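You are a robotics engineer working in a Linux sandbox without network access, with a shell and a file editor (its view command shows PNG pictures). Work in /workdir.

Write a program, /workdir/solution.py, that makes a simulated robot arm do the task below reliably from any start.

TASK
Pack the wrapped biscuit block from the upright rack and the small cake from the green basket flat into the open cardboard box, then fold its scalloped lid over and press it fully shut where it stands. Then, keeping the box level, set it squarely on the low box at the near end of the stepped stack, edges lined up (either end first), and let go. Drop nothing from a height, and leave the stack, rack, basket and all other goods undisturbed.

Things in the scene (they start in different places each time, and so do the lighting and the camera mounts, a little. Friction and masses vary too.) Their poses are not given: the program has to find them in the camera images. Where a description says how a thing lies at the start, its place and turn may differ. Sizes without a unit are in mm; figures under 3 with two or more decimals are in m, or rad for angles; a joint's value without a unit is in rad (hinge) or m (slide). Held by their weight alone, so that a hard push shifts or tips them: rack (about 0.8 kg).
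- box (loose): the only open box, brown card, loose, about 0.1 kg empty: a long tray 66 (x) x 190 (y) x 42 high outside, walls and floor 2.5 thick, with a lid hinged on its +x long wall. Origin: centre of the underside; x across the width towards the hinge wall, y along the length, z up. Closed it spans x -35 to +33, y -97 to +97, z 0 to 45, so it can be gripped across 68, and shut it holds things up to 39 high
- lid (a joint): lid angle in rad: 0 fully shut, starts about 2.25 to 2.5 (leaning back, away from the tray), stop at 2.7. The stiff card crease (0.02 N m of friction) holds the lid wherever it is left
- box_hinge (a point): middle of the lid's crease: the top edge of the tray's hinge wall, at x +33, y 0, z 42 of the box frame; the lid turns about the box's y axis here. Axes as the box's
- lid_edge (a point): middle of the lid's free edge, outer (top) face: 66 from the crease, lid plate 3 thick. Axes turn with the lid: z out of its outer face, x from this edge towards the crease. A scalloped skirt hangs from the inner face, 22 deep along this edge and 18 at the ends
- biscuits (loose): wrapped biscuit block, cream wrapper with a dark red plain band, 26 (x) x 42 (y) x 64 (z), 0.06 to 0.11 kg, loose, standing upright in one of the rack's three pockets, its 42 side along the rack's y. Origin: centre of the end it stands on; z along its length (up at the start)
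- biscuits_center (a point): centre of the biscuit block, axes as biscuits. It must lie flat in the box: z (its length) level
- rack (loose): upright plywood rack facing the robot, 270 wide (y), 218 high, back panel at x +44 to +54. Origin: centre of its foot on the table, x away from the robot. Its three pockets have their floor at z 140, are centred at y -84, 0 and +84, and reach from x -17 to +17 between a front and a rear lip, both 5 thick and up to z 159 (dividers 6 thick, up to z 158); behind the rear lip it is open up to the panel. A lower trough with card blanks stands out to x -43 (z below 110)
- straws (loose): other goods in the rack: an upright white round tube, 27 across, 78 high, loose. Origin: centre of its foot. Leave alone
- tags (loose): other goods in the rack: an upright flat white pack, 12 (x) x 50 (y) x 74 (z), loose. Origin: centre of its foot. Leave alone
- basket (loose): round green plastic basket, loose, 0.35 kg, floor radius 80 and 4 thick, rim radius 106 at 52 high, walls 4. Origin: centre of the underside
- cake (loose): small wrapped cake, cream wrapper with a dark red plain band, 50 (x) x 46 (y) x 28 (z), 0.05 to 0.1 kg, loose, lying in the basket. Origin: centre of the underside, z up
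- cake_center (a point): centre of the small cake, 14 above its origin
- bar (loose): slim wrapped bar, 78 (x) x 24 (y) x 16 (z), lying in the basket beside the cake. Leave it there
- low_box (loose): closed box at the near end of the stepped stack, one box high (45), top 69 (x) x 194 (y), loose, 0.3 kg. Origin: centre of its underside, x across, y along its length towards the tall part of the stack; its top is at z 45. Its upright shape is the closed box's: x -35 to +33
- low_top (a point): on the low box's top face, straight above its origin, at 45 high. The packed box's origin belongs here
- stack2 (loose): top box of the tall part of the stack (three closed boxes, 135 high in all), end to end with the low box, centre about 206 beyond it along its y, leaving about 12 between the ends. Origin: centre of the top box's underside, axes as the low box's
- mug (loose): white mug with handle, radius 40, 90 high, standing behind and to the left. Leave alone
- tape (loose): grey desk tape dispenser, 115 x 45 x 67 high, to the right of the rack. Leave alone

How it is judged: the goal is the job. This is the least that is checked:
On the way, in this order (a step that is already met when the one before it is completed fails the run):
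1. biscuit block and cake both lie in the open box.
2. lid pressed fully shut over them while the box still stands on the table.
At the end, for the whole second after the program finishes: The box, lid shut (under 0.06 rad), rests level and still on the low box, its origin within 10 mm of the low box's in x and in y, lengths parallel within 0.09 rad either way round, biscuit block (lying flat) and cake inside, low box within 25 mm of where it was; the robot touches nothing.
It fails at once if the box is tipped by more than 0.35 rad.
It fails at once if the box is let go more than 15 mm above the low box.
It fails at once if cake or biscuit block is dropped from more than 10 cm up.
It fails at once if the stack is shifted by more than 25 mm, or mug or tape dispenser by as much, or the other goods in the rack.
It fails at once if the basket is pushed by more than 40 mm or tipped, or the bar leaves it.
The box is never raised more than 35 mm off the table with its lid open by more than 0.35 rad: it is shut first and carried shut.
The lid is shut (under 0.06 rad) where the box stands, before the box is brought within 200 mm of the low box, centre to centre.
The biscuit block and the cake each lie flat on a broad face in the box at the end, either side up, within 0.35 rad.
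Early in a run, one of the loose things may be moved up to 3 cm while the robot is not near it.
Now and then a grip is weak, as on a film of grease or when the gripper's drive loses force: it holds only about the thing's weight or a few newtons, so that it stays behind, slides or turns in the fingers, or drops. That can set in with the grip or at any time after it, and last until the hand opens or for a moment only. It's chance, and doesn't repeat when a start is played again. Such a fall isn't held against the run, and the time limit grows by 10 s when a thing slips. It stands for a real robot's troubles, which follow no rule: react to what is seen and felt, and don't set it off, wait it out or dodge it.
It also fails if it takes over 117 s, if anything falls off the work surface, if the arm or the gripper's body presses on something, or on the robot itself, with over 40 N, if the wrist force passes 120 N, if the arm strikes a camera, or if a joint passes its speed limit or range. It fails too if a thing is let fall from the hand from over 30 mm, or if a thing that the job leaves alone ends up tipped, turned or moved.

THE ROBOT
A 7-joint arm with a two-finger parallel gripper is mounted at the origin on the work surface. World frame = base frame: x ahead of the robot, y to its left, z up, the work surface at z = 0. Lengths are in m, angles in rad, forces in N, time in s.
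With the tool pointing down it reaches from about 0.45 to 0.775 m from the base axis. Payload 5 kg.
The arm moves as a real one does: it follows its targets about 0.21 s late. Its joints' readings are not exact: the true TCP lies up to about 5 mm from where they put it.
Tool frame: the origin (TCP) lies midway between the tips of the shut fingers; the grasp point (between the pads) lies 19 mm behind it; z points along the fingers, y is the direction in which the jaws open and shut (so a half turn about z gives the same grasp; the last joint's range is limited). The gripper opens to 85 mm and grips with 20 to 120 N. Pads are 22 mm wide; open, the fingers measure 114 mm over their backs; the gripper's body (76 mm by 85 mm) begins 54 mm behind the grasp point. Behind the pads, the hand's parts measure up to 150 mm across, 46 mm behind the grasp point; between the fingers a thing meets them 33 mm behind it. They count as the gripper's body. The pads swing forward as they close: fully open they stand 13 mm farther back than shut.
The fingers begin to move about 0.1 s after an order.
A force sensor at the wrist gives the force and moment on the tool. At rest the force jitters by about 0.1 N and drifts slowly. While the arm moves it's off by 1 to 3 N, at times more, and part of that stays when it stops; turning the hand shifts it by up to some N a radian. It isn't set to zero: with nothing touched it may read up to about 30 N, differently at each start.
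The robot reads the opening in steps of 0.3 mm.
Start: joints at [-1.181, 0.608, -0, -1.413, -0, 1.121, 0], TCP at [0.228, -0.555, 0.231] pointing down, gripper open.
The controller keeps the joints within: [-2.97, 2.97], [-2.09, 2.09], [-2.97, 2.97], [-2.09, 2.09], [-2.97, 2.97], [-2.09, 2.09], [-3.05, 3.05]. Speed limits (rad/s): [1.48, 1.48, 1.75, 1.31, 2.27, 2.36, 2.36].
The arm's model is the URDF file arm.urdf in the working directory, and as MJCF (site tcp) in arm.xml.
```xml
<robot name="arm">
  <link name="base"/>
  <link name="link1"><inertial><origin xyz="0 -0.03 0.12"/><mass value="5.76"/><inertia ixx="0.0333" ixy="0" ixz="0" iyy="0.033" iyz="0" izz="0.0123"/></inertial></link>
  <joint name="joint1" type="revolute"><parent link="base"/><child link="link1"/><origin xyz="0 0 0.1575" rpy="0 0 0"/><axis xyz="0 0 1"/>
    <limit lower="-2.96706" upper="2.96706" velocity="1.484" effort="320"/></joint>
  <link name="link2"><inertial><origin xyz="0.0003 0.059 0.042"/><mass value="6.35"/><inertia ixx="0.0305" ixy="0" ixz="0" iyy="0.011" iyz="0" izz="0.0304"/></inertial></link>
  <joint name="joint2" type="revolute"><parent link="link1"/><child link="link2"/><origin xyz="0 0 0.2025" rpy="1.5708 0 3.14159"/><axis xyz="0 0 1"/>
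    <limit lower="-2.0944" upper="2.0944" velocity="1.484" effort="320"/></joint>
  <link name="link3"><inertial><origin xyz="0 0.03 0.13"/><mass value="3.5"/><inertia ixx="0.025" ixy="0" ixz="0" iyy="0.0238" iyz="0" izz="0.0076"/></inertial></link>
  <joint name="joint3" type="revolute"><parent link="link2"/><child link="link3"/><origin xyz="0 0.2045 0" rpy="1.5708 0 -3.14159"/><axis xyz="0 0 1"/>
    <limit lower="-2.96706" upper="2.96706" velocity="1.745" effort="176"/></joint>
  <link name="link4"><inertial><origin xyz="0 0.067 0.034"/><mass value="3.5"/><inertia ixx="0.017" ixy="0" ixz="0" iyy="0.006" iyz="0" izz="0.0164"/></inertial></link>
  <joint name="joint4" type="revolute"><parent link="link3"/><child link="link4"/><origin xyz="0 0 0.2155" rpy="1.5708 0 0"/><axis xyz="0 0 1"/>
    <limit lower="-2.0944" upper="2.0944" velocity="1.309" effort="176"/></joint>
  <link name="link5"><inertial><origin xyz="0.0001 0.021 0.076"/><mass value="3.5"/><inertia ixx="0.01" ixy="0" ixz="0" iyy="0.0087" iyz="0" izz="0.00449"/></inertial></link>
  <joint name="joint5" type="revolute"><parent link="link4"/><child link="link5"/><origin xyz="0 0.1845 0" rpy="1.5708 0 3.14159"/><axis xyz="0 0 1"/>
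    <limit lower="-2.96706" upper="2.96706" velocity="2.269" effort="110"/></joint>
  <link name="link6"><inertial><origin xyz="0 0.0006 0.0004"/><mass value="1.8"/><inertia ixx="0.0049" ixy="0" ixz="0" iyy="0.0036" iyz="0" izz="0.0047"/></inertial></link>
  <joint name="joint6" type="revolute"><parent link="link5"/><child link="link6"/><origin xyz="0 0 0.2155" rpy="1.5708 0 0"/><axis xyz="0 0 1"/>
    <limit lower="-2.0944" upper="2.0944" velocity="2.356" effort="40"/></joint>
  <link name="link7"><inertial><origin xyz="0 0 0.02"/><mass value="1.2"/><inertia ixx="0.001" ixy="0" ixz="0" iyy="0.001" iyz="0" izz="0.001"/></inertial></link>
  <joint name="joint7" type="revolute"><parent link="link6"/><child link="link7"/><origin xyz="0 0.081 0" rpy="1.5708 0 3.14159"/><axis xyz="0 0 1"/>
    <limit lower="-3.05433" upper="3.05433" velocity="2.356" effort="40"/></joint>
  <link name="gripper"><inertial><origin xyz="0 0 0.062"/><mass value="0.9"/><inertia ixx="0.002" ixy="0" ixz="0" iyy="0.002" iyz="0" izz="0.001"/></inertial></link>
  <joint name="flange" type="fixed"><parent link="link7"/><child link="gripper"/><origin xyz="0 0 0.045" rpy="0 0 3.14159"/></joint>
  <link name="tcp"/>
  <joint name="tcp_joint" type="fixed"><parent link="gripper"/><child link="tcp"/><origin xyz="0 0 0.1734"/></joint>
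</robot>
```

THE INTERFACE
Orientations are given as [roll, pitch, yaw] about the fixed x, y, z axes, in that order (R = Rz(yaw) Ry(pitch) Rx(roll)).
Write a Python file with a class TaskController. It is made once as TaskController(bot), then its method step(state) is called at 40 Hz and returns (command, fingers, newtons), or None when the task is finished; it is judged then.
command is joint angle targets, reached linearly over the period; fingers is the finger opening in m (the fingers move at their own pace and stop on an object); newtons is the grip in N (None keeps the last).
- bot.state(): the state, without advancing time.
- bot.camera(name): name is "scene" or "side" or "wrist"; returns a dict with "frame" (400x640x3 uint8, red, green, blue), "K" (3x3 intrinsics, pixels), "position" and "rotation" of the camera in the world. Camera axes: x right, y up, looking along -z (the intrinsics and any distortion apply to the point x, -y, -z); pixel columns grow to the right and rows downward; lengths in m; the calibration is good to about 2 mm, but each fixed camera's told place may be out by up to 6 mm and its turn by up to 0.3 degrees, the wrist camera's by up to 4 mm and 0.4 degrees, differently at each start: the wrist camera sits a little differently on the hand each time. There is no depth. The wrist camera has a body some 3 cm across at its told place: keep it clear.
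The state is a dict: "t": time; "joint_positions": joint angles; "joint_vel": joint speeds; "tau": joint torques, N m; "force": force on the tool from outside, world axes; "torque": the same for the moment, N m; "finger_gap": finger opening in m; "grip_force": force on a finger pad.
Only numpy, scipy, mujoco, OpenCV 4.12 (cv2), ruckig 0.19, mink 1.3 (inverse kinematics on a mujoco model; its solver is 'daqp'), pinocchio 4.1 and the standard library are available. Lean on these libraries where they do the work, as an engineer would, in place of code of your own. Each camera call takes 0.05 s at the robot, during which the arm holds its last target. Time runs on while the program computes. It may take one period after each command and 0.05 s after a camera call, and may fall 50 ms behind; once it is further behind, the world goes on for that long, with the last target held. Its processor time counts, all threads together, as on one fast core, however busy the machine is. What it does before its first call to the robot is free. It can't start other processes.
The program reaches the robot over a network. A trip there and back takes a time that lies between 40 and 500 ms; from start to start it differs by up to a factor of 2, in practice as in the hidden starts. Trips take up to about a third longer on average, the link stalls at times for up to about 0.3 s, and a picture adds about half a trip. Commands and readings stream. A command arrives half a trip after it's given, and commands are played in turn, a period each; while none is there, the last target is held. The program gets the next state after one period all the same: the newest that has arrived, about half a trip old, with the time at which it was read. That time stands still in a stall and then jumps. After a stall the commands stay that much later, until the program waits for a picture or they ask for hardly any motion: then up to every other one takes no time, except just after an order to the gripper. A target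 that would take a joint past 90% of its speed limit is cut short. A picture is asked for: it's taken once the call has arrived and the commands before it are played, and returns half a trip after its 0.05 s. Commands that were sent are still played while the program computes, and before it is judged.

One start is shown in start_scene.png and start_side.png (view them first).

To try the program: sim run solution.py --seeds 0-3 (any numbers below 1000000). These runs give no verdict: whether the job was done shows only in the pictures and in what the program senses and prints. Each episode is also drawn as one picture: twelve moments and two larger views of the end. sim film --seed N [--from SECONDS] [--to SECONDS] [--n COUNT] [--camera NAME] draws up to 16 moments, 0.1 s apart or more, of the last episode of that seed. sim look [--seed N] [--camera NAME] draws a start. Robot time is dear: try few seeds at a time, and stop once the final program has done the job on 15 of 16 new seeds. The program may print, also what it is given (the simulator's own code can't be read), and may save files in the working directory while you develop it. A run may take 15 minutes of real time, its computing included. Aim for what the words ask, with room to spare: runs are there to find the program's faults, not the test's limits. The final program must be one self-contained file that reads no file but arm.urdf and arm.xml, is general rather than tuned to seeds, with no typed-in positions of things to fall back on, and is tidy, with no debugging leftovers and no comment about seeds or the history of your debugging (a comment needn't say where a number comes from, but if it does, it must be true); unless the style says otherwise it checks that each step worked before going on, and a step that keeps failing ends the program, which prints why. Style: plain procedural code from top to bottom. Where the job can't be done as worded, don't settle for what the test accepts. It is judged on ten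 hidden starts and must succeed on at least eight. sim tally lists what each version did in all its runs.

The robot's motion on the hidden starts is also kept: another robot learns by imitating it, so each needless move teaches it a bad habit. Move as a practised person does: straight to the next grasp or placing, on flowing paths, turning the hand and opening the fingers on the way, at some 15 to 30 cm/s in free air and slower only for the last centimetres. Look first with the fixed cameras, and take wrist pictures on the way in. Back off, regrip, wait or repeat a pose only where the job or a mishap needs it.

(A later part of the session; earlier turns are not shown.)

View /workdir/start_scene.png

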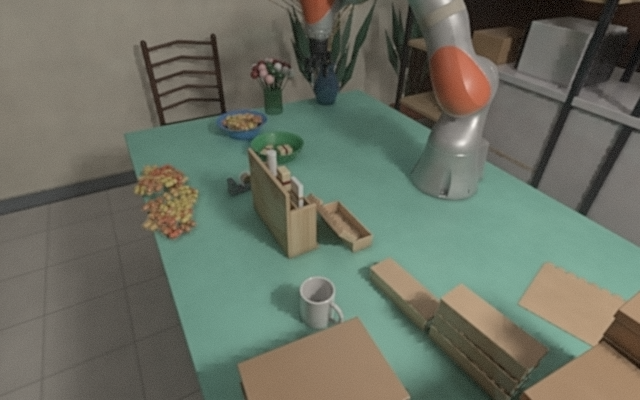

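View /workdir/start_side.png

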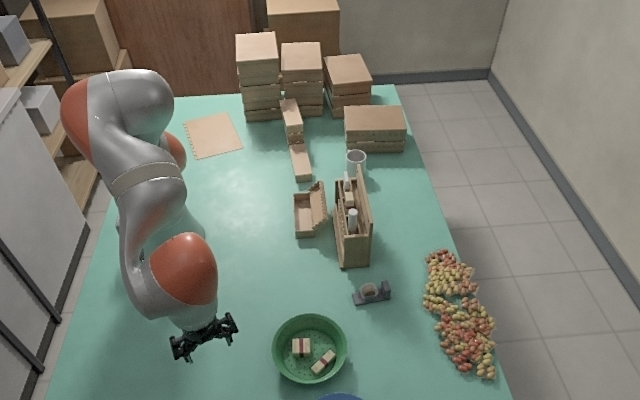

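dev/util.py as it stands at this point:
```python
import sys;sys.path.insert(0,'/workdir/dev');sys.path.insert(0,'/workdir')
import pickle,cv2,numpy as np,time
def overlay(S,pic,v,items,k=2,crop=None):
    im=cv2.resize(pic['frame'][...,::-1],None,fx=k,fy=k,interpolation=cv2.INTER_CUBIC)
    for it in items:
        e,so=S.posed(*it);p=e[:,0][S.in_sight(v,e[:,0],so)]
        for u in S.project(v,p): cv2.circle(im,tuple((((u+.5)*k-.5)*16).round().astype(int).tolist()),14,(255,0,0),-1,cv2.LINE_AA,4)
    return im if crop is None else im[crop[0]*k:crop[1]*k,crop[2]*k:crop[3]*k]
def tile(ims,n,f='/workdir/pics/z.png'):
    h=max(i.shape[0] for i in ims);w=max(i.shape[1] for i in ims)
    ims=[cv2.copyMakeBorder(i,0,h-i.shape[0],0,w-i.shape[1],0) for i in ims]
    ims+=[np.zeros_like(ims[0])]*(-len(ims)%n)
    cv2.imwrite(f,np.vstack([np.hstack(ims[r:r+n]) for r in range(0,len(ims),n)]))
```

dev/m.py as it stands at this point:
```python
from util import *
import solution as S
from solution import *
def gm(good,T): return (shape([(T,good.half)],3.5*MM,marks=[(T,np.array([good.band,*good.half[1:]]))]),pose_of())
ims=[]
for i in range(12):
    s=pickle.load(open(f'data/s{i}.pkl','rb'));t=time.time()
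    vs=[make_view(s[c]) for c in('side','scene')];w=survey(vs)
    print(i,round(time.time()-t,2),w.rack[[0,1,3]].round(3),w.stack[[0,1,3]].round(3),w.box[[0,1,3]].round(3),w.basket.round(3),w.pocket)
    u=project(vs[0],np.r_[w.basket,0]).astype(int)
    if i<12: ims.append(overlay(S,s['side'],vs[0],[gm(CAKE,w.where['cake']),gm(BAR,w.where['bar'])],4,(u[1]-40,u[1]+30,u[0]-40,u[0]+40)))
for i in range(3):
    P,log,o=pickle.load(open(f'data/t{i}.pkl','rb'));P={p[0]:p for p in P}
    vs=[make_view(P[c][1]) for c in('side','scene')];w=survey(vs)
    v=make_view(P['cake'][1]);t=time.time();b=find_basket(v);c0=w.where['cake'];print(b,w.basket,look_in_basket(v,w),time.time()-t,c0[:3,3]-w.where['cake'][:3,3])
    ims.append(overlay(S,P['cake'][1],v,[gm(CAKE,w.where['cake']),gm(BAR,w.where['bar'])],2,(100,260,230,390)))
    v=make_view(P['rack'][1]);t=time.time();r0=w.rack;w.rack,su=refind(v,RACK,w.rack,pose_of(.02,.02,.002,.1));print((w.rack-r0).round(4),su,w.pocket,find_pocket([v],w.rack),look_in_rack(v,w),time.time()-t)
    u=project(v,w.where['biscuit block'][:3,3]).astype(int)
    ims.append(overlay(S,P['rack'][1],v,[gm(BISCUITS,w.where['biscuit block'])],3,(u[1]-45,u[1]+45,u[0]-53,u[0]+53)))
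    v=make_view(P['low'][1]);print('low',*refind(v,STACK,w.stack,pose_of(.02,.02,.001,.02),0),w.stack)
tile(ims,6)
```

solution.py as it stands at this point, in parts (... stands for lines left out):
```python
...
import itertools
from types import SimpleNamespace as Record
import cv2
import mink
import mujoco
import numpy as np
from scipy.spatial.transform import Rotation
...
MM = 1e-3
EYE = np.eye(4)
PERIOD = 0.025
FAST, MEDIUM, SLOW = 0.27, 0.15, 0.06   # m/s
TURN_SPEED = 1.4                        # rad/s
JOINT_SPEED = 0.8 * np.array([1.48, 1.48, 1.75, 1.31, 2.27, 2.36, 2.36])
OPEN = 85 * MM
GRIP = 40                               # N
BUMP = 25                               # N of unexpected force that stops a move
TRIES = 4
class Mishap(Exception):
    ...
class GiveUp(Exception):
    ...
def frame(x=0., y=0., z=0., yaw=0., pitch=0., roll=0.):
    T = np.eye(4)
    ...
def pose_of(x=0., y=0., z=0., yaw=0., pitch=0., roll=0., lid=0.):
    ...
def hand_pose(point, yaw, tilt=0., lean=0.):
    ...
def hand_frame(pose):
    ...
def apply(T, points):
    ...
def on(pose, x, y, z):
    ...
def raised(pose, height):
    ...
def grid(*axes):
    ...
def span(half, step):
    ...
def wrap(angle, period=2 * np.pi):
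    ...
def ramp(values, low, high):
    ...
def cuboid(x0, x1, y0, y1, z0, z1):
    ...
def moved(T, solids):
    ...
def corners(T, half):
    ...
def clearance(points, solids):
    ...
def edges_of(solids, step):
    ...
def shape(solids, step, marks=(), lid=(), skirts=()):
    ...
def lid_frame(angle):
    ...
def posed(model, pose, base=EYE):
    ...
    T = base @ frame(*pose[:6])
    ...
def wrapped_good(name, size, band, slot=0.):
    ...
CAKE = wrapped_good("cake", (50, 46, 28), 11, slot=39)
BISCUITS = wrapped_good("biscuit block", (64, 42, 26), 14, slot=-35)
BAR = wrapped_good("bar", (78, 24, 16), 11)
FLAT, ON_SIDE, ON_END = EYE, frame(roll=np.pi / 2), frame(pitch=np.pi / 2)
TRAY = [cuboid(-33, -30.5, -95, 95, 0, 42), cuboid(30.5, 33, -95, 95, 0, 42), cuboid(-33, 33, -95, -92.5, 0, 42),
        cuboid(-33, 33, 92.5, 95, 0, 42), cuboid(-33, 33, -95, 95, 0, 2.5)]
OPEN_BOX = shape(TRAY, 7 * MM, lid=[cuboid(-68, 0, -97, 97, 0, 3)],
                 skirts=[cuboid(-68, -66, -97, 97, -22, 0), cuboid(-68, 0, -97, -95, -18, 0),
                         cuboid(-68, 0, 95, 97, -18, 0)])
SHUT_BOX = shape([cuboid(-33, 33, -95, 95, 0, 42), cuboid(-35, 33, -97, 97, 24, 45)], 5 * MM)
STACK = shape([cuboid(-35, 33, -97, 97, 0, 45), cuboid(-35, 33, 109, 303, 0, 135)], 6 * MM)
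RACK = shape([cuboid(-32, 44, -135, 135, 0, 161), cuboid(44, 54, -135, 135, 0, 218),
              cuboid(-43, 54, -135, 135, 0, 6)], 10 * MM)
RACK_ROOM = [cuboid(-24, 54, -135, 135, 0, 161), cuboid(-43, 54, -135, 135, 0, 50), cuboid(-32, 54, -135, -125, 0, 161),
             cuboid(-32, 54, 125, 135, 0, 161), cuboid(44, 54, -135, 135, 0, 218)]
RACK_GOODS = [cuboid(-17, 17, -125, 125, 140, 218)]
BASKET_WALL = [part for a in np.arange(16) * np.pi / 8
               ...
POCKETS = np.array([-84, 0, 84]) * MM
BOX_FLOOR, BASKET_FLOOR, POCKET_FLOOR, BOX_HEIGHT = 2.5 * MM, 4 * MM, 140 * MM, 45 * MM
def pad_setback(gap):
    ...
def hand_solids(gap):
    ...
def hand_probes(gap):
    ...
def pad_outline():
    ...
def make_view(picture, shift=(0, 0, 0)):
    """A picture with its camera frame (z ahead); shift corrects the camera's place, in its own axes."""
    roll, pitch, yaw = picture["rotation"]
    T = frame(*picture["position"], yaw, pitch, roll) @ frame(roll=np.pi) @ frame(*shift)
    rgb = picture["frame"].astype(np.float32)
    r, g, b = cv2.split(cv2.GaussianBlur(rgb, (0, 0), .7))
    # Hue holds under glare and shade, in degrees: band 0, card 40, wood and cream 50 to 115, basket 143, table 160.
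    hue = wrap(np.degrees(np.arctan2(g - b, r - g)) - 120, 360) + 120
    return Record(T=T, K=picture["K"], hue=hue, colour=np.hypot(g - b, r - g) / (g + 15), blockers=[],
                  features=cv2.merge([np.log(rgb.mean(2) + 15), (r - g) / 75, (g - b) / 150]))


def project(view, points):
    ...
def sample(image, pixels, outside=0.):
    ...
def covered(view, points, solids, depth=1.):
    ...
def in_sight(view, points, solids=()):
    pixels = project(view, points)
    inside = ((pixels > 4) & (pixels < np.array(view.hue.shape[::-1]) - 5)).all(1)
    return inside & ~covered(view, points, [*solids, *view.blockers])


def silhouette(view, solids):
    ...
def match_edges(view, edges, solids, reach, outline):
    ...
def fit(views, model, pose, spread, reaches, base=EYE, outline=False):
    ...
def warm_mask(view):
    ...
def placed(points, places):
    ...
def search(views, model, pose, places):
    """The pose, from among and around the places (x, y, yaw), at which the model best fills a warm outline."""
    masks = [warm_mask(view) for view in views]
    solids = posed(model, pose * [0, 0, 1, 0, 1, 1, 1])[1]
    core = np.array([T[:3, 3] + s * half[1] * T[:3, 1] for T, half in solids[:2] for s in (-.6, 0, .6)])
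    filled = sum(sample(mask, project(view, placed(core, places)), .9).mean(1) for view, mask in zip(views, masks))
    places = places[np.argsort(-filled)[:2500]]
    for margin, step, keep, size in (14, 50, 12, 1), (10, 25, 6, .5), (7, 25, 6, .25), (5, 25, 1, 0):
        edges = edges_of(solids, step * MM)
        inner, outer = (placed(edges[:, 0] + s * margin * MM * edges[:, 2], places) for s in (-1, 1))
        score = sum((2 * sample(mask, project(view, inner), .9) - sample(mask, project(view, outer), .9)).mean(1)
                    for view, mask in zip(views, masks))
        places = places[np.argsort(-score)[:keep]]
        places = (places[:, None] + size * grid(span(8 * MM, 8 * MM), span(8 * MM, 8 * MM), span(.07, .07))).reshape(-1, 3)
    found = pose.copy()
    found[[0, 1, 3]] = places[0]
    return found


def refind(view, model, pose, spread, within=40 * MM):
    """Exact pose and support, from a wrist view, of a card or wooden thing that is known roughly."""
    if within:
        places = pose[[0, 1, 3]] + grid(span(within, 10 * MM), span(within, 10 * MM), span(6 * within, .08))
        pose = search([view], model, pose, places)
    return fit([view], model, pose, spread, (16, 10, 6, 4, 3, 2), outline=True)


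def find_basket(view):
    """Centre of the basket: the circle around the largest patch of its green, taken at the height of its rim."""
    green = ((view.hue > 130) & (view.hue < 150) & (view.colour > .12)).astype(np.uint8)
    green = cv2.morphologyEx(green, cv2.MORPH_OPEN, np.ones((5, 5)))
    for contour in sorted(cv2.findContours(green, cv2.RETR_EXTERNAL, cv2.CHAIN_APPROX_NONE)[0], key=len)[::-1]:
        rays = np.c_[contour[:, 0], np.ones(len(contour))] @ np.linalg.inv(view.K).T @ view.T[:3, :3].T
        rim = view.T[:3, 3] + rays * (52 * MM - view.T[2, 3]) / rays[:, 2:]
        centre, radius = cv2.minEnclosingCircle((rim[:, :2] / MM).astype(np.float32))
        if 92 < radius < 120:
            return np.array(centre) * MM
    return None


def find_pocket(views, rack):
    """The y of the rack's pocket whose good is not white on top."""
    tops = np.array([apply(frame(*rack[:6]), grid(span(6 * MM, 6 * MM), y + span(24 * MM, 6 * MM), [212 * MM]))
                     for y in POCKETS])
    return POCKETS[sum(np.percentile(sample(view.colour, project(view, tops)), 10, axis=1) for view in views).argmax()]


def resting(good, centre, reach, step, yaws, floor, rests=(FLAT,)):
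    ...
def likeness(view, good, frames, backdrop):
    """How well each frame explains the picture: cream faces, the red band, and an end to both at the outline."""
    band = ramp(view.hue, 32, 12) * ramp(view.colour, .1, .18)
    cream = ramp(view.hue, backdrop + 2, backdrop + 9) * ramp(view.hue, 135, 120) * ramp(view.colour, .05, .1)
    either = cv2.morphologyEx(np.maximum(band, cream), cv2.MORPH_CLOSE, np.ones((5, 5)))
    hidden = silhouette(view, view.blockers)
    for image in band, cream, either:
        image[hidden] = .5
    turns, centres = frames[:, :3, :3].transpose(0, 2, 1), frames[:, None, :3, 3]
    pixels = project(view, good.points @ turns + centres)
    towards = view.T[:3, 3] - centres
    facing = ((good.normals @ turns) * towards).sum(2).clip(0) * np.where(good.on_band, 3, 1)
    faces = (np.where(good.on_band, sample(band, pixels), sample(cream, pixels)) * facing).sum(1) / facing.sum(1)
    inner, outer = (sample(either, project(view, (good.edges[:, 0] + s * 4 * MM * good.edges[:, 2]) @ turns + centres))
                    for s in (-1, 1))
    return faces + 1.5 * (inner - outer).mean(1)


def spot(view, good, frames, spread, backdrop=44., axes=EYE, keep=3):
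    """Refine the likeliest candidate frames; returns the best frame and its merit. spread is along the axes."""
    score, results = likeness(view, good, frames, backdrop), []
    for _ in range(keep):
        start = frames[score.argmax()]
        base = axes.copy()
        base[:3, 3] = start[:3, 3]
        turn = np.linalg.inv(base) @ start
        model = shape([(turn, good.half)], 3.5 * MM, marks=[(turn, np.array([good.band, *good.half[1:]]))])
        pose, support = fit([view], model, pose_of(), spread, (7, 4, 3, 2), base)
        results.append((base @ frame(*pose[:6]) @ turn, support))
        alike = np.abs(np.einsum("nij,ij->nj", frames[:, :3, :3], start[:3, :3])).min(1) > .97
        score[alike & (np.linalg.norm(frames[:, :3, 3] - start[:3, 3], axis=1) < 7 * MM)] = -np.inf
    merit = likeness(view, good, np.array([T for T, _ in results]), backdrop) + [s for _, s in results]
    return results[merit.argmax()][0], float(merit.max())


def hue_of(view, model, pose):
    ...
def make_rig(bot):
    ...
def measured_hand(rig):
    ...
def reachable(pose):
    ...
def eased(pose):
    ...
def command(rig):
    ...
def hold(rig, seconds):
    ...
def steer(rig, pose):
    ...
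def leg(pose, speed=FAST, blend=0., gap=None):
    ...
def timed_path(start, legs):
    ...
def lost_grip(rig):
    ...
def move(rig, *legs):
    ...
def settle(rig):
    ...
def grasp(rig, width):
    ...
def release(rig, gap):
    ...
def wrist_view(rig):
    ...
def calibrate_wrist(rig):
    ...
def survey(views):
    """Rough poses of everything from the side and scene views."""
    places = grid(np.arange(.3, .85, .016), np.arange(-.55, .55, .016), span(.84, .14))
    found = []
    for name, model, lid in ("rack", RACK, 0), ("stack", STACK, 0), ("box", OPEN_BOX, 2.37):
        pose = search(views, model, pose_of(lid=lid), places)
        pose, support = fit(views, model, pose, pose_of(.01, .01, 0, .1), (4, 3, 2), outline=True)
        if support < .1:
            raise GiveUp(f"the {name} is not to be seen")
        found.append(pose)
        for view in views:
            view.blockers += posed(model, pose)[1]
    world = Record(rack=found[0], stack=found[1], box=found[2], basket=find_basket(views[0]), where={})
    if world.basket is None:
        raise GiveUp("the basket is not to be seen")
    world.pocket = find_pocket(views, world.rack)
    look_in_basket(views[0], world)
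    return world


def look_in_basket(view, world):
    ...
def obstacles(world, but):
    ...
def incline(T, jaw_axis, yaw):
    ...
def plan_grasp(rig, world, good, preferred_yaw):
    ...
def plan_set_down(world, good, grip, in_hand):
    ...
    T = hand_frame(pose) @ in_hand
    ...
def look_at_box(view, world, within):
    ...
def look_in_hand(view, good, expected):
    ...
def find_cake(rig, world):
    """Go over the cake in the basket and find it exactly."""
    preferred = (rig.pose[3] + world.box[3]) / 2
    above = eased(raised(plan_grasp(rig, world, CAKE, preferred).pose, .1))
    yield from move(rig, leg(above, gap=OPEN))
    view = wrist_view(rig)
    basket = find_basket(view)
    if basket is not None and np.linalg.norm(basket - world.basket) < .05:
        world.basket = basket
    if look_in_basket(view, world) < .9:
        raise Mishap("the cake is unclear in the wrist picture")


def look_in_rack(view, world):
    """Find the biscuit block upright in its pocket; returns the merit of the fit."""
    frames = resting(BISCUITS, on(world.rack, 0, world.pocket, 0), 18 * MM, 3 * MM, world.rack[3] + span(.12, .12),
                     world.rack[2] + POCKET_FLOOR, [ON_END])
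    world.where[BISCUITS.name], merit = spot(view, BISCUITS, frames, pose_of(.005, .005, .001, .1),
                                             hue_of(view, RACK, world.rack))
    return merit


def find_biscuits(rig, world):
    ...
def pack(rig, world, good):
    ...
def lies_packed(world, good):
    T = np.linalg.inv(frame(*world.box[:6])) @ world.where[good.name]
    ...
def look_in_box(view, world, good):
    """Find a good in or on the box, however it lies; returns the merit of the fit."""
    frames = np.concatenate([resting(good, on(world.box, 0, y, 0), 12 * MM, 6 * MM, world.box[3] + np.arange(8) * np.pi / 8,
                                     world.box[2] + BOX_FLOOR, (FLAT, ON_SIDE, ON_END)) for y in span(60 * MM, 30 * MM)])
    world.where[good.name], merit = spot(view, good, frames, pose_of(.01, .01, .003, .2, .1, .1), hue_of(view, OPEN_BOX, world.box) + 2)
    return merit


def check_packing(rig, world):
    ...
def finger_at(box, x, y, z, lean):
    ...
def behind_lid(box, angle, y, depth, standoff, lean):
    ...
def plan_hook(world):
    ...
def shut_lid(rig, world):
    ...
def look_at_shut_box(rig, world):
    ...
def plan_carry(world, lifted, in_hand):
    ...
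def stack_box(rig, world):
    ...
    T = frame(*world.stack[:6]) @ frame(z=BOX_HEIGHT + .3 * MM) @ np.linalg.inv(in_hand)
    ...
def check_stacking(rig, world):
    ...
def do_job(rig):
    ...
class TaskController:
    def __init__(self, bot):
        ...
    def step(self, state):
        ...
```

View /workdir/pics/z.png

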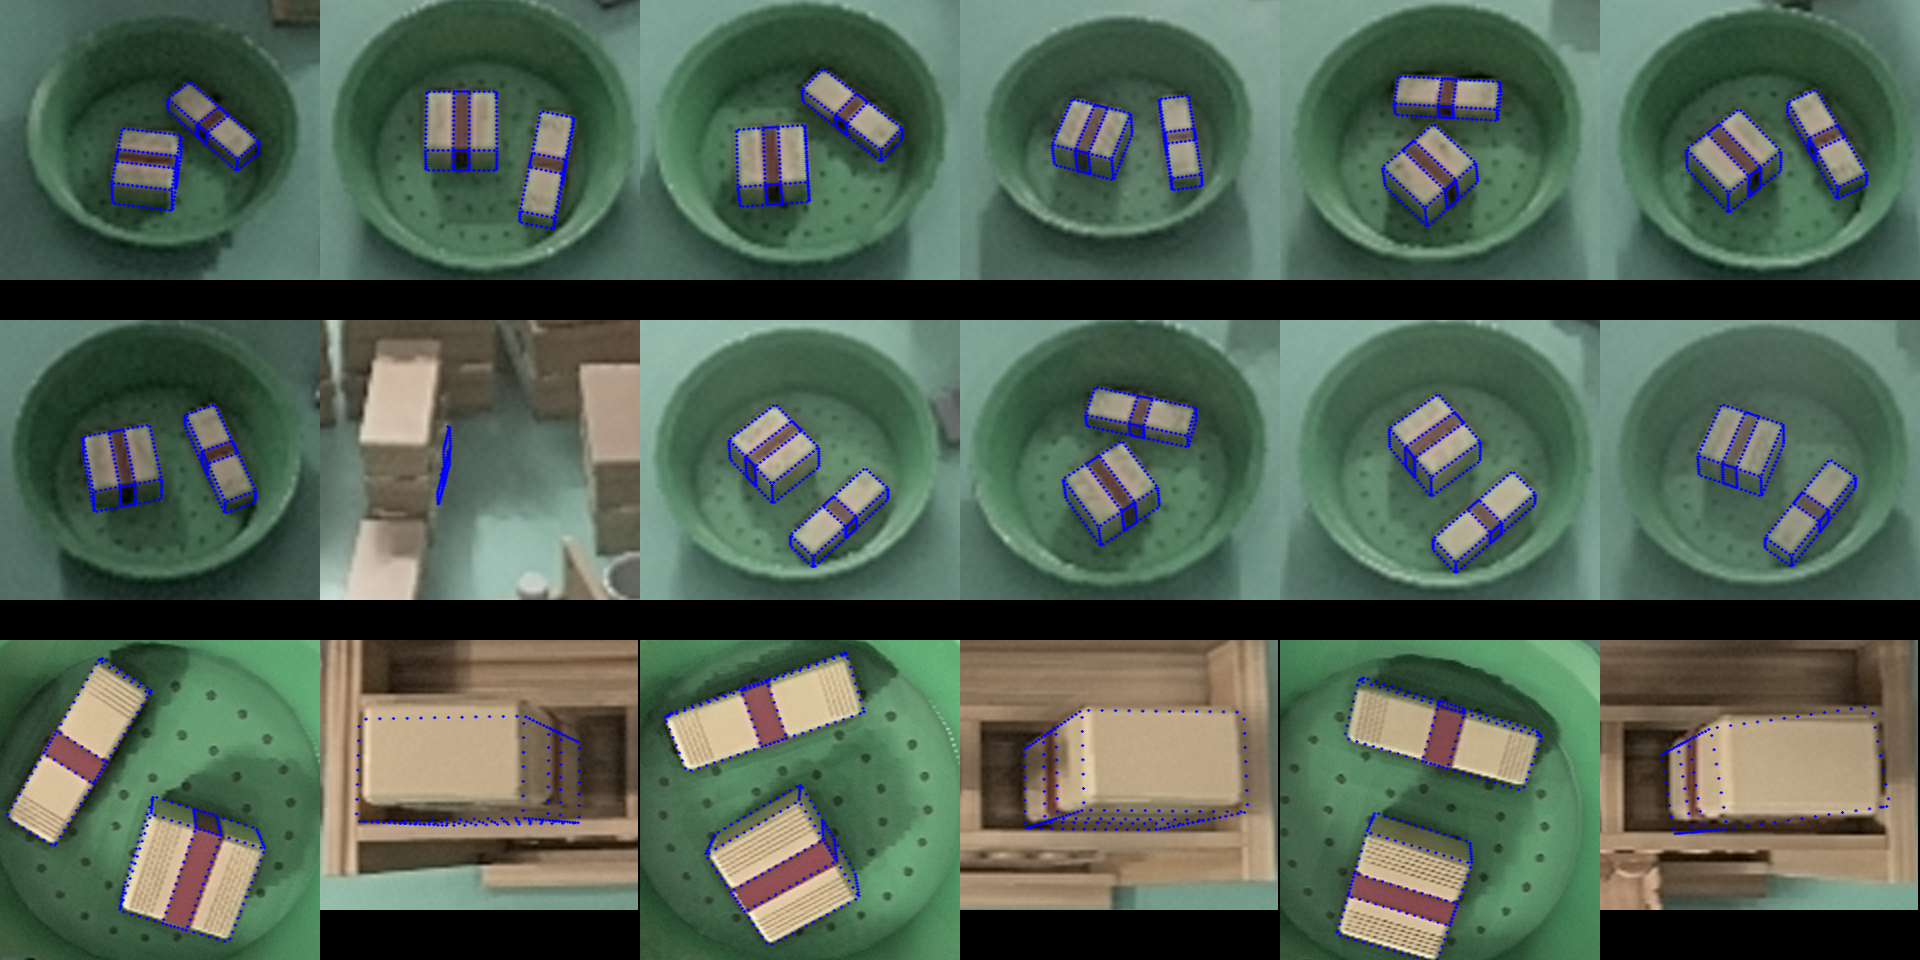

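```bash
cd /workdir; python - <<'E'
s=open('solution.py').read()
s=s.replace("""        if 92 < radius < 120:""","""        if 92 < radius < 120 and cv2.contourArea(rim_mm) > 2.2 * radius ** 2:""")
s=s.replace("""        centre, radius = cv2.minEnclosingCircle((rim[:, :2] / MM).astype(np.float32))""","""        rim_mm = (rim[:, :2] / MM).astype(np.float32)
        centre, radius = cv2.minEnclosingCircle(rim_mm)""")
s=s.replace("""    places = places[np.argsort(-filled)[:2500]]
""","""    places = places[filled > .8 * filled.max()]
""")
s=s.replace("""    frames = resting(BISCUITS, on(world.rack, 0, world.pocket, 0), 18""","""    view.blockers += moved(frame(*world.rack[:6]), RACK_ROOM[:1])
    frames = resting(BISCUITS, on(world.rack, 0, world.pocket, 0), 18""")
s=s.replace("""    hidden = silhouette(view, view.blockers)
    for image""","""    hidden = silhouette(view, view.blockers)
    for image""")
open('solution.py','w').write(s)
E
cat > dev/m2.py <<'E'
from util import *
import solution as S
from solution import *
ims=[]
for i in range(3):
    P,log,o=pickle.load(open(f'data/t{i}.pkl','rb'));P={p[0]:p for p in P}
    v=make_view(P['rack'][1]);b=o['rack'][0];r,su=refind(v,RACK,pose_of(b[0],b[1],0,b[2]),pose_of(.02,.02,.002,.1));h=hue_of(v,RACK,r);print(h)
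    u=project(v,on(r,0,find_pocket([v],r),.2)).astype(int);c=np.s_[u[1]-45:u[1]+45,u[0]-53:u[0]+53]
    print(v.hue[u[1],u[0]])
    for m in (ramp(v.hue,h-10,h+20),ramp(v.colour,.1,.35),ramp(v.features[...,0],4,5.6)):
        ims.append(cv2.resize(cv2.applyColorMap((m[c]*255).astype(np.uint8),cv2.COLORMAP_TURBO),None,fx=4,fy=4))
tile(ims,3)
E
python dev/m.py | head -12; python dev/m2.py
```

View /workdir/pics/z.png

```text
0 0.87 [ 0.698 -0.007 -0.089] [ 0.432  0.246 -0.148] [0.547 0.116 0.203] [ 0.534 -0.271] 0.0
1 0.88 [0.678 0.008 0.143] [0.461 0.225 0.23 ] [ 0.511 -0.125 -0.089] [ 0.506 -0.442] -0.084
2 1.04 [ 0.703 -0.018  0.054] [ 0.523  0.249 -0.254] [ 0.522  0.02  -0.117] [ 0.448 -0.381] 0.084
3 1.06 [0.681 0.122 0.22 ] [0.421 0.358 0.463] [0.547 0.076 0.139] [ 0.405 -0.242] -0.084
4 1.11 [ 0.722  0.005 -0.078] [0.431 0.25  0.028] [ 0.55  -0.128 -0.333] [ 0.391 -0.369] -0.084
5 1.04 [ 0.703  0.048 -0.016] [0.535 0.371 0.437] [ 0.545 -0.135  0.209] [ 0.504 -0.375] 0.084
6 0.8 [ 0.706 -0.065  0.057] [ 0.461  0.341 -0.205] [ 0.499 -0.11  -0.212] [ 0.477 -0.378] 0.0
47.381439208984375
56.07019
48.20500183105469
56.633743
49.02043151855469
57.72606
Traceback (most recent call last):
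  File "/workdir/dev/m.py", line 8, in <module>
    vs=[make_view(s[c]) for c in('side','scene')];w=survey(vs)
                                                    ~~~~~~^^^^
  File "/workdir/solution.py", line 614, in survey
    raise GiveUp("the basket is not to be seen")
solution.GiveUp: the basket is not to be seen
```

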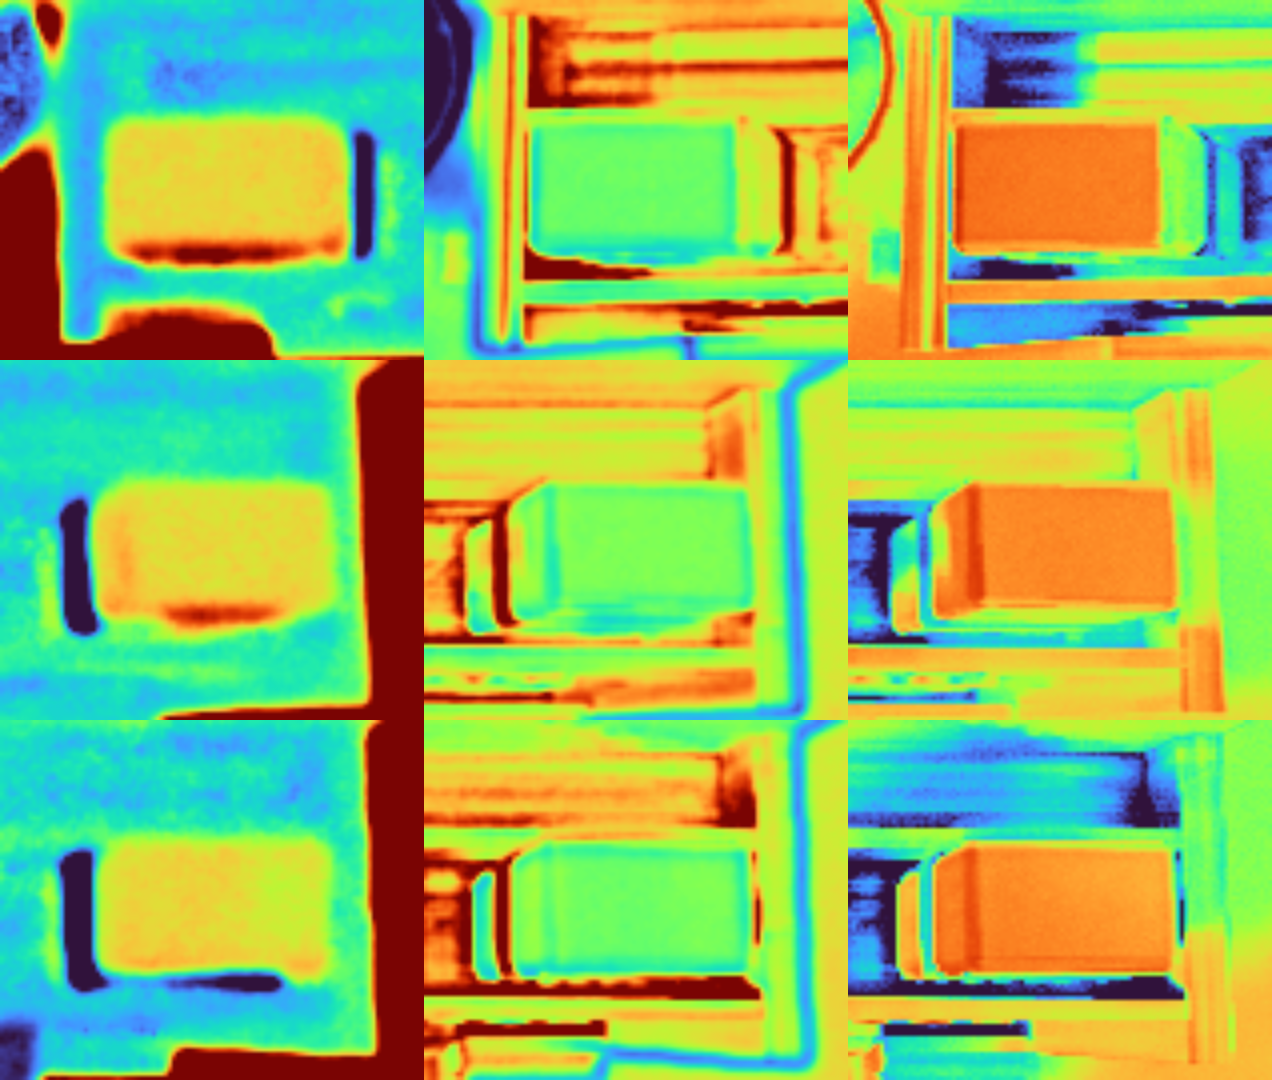

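```bash
cd /workdir; python - <<'E'
s=open('solution.py').read()
a=s.index("def find_basket");b=s.index("def find_pocket")
s=s[:a]+'''def find_basket(view, centres):
    """The centre, from among and around those given, whose rim has the basket's green just inside it only."""
    green = (ramp(view.hue, 128, 134) * ramp(view.hue, 153, 148)).astype(np.float32)
    ring = np.array([(np.cos(a), np.sin(a), 0) for a in np.arange(32) * np.pi / 16])
    for margin in 14 * MM, 6 * MM:
        inner, outer = (sample(green, project(view, placed(ring * radius + [0, 0, 52 * MM], np.c_[centres, 0 * centres[:, 0]])))
                        for radius in (106 * MM - margin, 106 * MM + margin))
        score = (inner - outer).mean(1)
        best = centres[score.argmax()]
        centres = best + grid(span(10 * MM, 2 * MM), span(10 * MM, 2 * MM))
    if score.max() < .3:
        raise Mishap("the basket is not to be seen")
    return best


'''+s[b:]
s=s.replace("""basket=find_basket(views[0]), where={})
    if world.basket is None:
        raise GiveUp("the basket is not to be seen")
""","""where={})
    world.basket = find_basket(views[0], table)
""")
s=s.replace("""    places = grid(np.arange(.3, .85, .016), np.arange(-.55, .55, .016), span(.84, .14))
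""","""    xs, ys = np.arange(.28, .82, .016), span(.56, .016)
    table, places = grid(xs, ys), grid(xs, ys, span(.84, .14))
""")
s=s.replace("""    basket = find_basket(view)
    if basket is not None and np.linalg.norm(basket - world.basket) < .05:
        world.basket = basket
""","""    world.basket = find_basket(view, world.basket + grid(span(.05, .01), span(.05, .01)))
""")
s=s.replace("view.blockers += moved(frame(*world.rack[:6]), RACK_ROOM[:1])","view.scenery = moved(frame(*world.rack[:6]), RACK_ROOM[:1])")
s=s.replace("[*solids, *view.blockers])","[*solids, *view.blockers, *view.scenery])").replace("blockers=[],","blockers=[], scenery=[],")
s=s.replace("pose_of(), spread, (7, 4, 3, 2), base)","pose_of(), spread, (5, 3, 2, 2), base)")
s=s.replace('''however it lies; returns the merit of the fit."""
''','''however it lies; returns the merit of the fit."""
    view.scenery = posed(OPEN_BOX, world.box)[1]
''')
open('solution.py','w').write(s)
s=open('dev/m.py').read()
s=s.replace("b=find_basket(v)","b=find_basket(v,w.basket+grid(span(.05,.01),span(.05,.01)))")
open('dev/m.py','w').write(s)
E
cat > dev/wrap.py <<'E'
"""Development harness: runs solution.py and records pictures, fits and states."""
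import sys,pickle,hashlib,traceback;sys.path.insert(0,'/workdir')
import numpy as np, solution as S
class Bot:
    def __init__(s,b,o): s.b=b;s.o=o
    def state(s): return s.b.state()
    def camera(s,n):
        p=s.b.camera(n);s.o.pics.append(dict(name=n,pic=p,t=s.o.rig.state['t'],fits=[],gap=s.o.rig.held_width or s.o.rig.gap));return p
class TaskController(S.TaskController):
    def __init__(s,bot):
        s.pics=[];s.log=[];super().__init__(Bot(bot,s))
        f0,s0=S.fit,S.spot;s.inspot=False
        def fit(views,model,pose,spread,reaches,base=S.EYE,outline=False):
            r=f0(views,model,pose,spread,reaches,base,outline)
            if not s.inspot:
                e,so=S.posed(model,r[0],base);v=views[-1];s.pics[-1]['fits'].append(S.project(v,e[:,0][S.in_sight(v,e[:,0],so)]))
                nm=next((k for k in('RACK','STACK','OPEN_BOX','SHUT_BOX') if getattr(S,k) is model),'pads')
                print(f"{s.rig.state['t']:5.1f} {nm} {(r[0][:3]*1e3).round(1)} {r[0][3:].round(3)} {r[1]:.2f}")
            return r
        def spot(view,good,*a,**k):
            s.inspot=True;T,m=s0(view,good,*a,**k);s.inspot=False
            e=S.edges_of([(T,good.half)],.004);s.pics[-1]['fits'].append(S.project(view,e[:,0][S.in_sight(view,e[:,0],[(T,good.half)])]))
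            print(f"{s.rig.state['t']:5.1f} {good.name} {(T[:3,3]*1e3).round(1)} up {T[2,:3].round(2)} merit {m:.2f}")
            return T,m
        S.fit,S.spot=fit,spot
        np.set_printoptions(suppress=True,linewidth=200)
    def step(s,st):
        try: r=super().step(st)
        except Exception: print(traceback.format_exc()[-900:]);r=None
        s.log.append((st,r,s.rig.pose))
        if r is None:
            k=hashlib.md5(s.pics[1]['pic']['position'].tobytes()).hexdigest()[:4];print('id',k)
            pickle.dump((s.pics,s.log,s.rig.shift,s.rig.mount),open(f'/workdir/data/r_{k}.pkl','wb'))
        return r
E
cat > dev/show.py <<'E'
from util import *
P=pickle.load(open(f'data/r_{sys.argv[1]}.pkl','rb'))[0];ims=[]
sel=[int(a) for a in sys.argv[2:]] or range(3,len(P))
for i in sel:
    p=P[i];im=np.ascontiguousarray(p['pic']['frame'][...,::-1])
    for f in p['fits']:
        for u in f: cv2.circle(im,tuple((u*16).round().astype(int).tolist()),10,(255,0,0),-1,cv2.LINE_AA,4)
    cv2.putText(im,f"{i} t={p['t']:.1f}",(5,20),0,.6,(0,0,255),2);ims.append(im)
tile(ims,3)
E
python dev/m.py | cut -c1-150 | grep -v '^ 0'; sim run dev/wrap.py --seeds 1
```

```text
0 0.88 [ 0.698 -0.007 -0.089] [ 0.432  0.246 -0.148] [0.547 0.116 0.203] [ 0.532 -0.27 ] 0.0
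1 0.85 [0.678 0.008 0.142] [0.461 0.225 0.23 ] [ 0.511 -0.125 -0.089] [ 0.504 -0.442] -0.084
2 0.87 [ 0.703 -0.018  0.054] [ 0.523  0.249 -0.254] [ 0.522  0.02  -0.117] [ 0.448 -0.38 ] 0.084
3 0.92 [0.681 0.122 0.22 ] [0.421 0.358 0.463] [0.547 0.077 0.138] [ 0.406 -0.242] -0.084
4 0.82 [ 0.722  0.004 -0.078] [0.431 0.25  0.028] [ 0.55  -0.128 -0.333] [ 0.39  -0.368] -0.084
5 0.84 [ 0.703  0.048 -0.016] [0.535 0.371 0.437] [ 0.545 -0.135  0.209] [ 0.504 -0.382] 0.084
6 0.83 [ 0.706 -0.065  0.057] [ 0.461  0.341 -0.205] [ 0.499 -0.11  -0.212] [ 0.474 -0.378] 0.0
7 0.89 [0.582 0.042 0.188] [ 0.441  0.362 -0.199] [ 0.445 -0.099 -0.058] [ 0.564 -0.318] 0.0
8 0.89 [ 0.633 -0.019 -0.21 ] [0.49  0.367 0.47 ] [ 0.503  0.014 -0.041] [ 0.492 -0.37 ] -0.084
9 0.87 [ 0.698  0.055 -0.054] [0.509 0.39  0.405] [ 0.53  -0.15  -0.152] [ 0.388 -0.398] 0.0
10 0.83 [ 0.683 -0.088  0.101] [0.494 0.378 0.408] [ 0.511 -0.042 -0.019] [ 0.5   -0.428] -0.084
11 0.84 [0.718 0.014 0.114] [0.443 0.31  0.074] [ 0.564 -0.086 -0.229] [ 0.468 -0.378] 0.084
[ 0.504 -0.374] [ 0.504 -0.382] 2.7738328672767527 0.2058260440826416 [-4.02420682e-04 -8.47441995e-03  3.94458070e-05]
[-0.0019  0.0046  0.0011 -0.0093  0.      0.      0.    ] 0.8388354182243347 0.084 0.084 1.7929503277379855 0.11661458015441895
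low [5.33235325e-01 3.71942634e-01 1.51680866e-04 4.43992572e-01
[ 0.51  -0.438] [ 0.504 -0.442] 2.587039691848657 0.20903730392456055 [-0.00483465 -0.00454996  0.00014079]
[ 0.002   0.0034 -0.0002  0.0025  0.      0.      0.    ] 0.9043875336647034 -0.084 -0.084 2.06036645024911 0.13327813148498535
low [4.68614227e-01 2.27298330e-01 3.13762400e-04 2.27132095e-01
[ 0.496 -0.358] [ 0.494 -0.37 ] 2.8572021926966444 0.19892168045043945 [-4.87660876e-03 -1.38387596e-02  3.55084551e-05]
[-0.002   0.0061 -0.0005 -0.0027  0.      0.      0.    ] 0.7092515826225281 -0.084 -0.084 2.296002112672939 0.11737823486328125
low [ 4.84477434e-01  3.67710689e-01 -1.19898407e-04  4.69884148e-01
  0.00000000e+00  0.00000000e+00  0.00000000e+00] 0.9459812641143799 [0.49026323 0.36653509 0.         0.47113386 0.         0.
seed 1: ran (30.63 s, 0.6 s of it while the program computed)
  peaks (forces smoothed over 0.04 s; joint_speed as a share of its limit): {'wrist_N': 27.72, 'joint_speed': 0.61}
  printed:
      0.0 pads [-1.  -4.  -0.6] [0. 0. 0. 0.] 0.98
      0.0 RACK [698.3  -6.9   0. ] [-0.088  0.     0.     0.   ] 0.60
      0.0 STACK [432.  245.4   0. ] [-0.149  0.     0.     0.   ] 0.73
      0.0 OPEN_BOX [547.4 116.3   0. ] [0.204 0.    0.    2.37 ] 0.54
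      0.0 bar [ 574.2 -247.4   12. ] up [0. 0. 1.] merit 1.97
      0.0 cake [ 517.6 -284.3   18. ] up [0. 0. 1.] merit 1.99
      3.0 bar [ 575.9 -239.5   11.9] up [0. 0. 1.] merit 2.62
      3.0 cake [ 518.1 -277.2   17.8] up [0. 0. 1.] merit 2.71
      7.5 cake [537.1 136.6 130.7] up [0.   0.32 0.95] merit 2.05
      7.5 OPEN_BOX [565.3 105.2  -0.4] [0.202 0.    0.    2.324] 0.70
     11.3 RACK [694.5 -10.    0.2] [-0.091  0.     0.     0.   ] 0.73
     11.3 biscuit block [694.2  -9.9 172.1] up [-1.  0.  0.] merit 1.53
     15.4 biscuit block [575.7  37.3 151.6] up [-0.78 -0.   -0.63] merit 2.21
     15.4 OPEN_BOX [566.4 104.1  -0.1] [0.201 0.    0.    2.337] 0.68
     18.0 OPEN_BOX [566.4 104.5  -0.1] [0.2   0.    0.    2.336] 0.84
     18.0 cake [560.2 142.7  15.8] up [-0.04 -0.01  1.  ] merit 2.84
     18.0 biscuit block [565.8  71.9  14.1] up [0.02 0.01 1.  ] merit 2.77
    []
    press True 2.5447421558140726 -0.5999999999999994
     22.4 SHUT_BOX [567.1 104.1   1.2] [0.201 0.    0.    0.   ] 0.92
     25.4 SHUT_BOX [ 0.2 -0.5 -0.9] [ 0.     0.001 -0.005  0.   ] 0.89
     25.4 STACK [429.7 246.9  -0.3] [-0.151  0.     0.     0.   ] 0.66
     29.0 SHUT_BOX [429.4 247.   45.9] [-0.152  0.     0.     0.   ] 0.89
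    final [-0.34840614  0.04348384 46.14077514] -0.00044808949575975143 0.8870967626571655
    id e118
seed 1 drawn, picture: /workdir/pics/film_16_1.png
1 run
```

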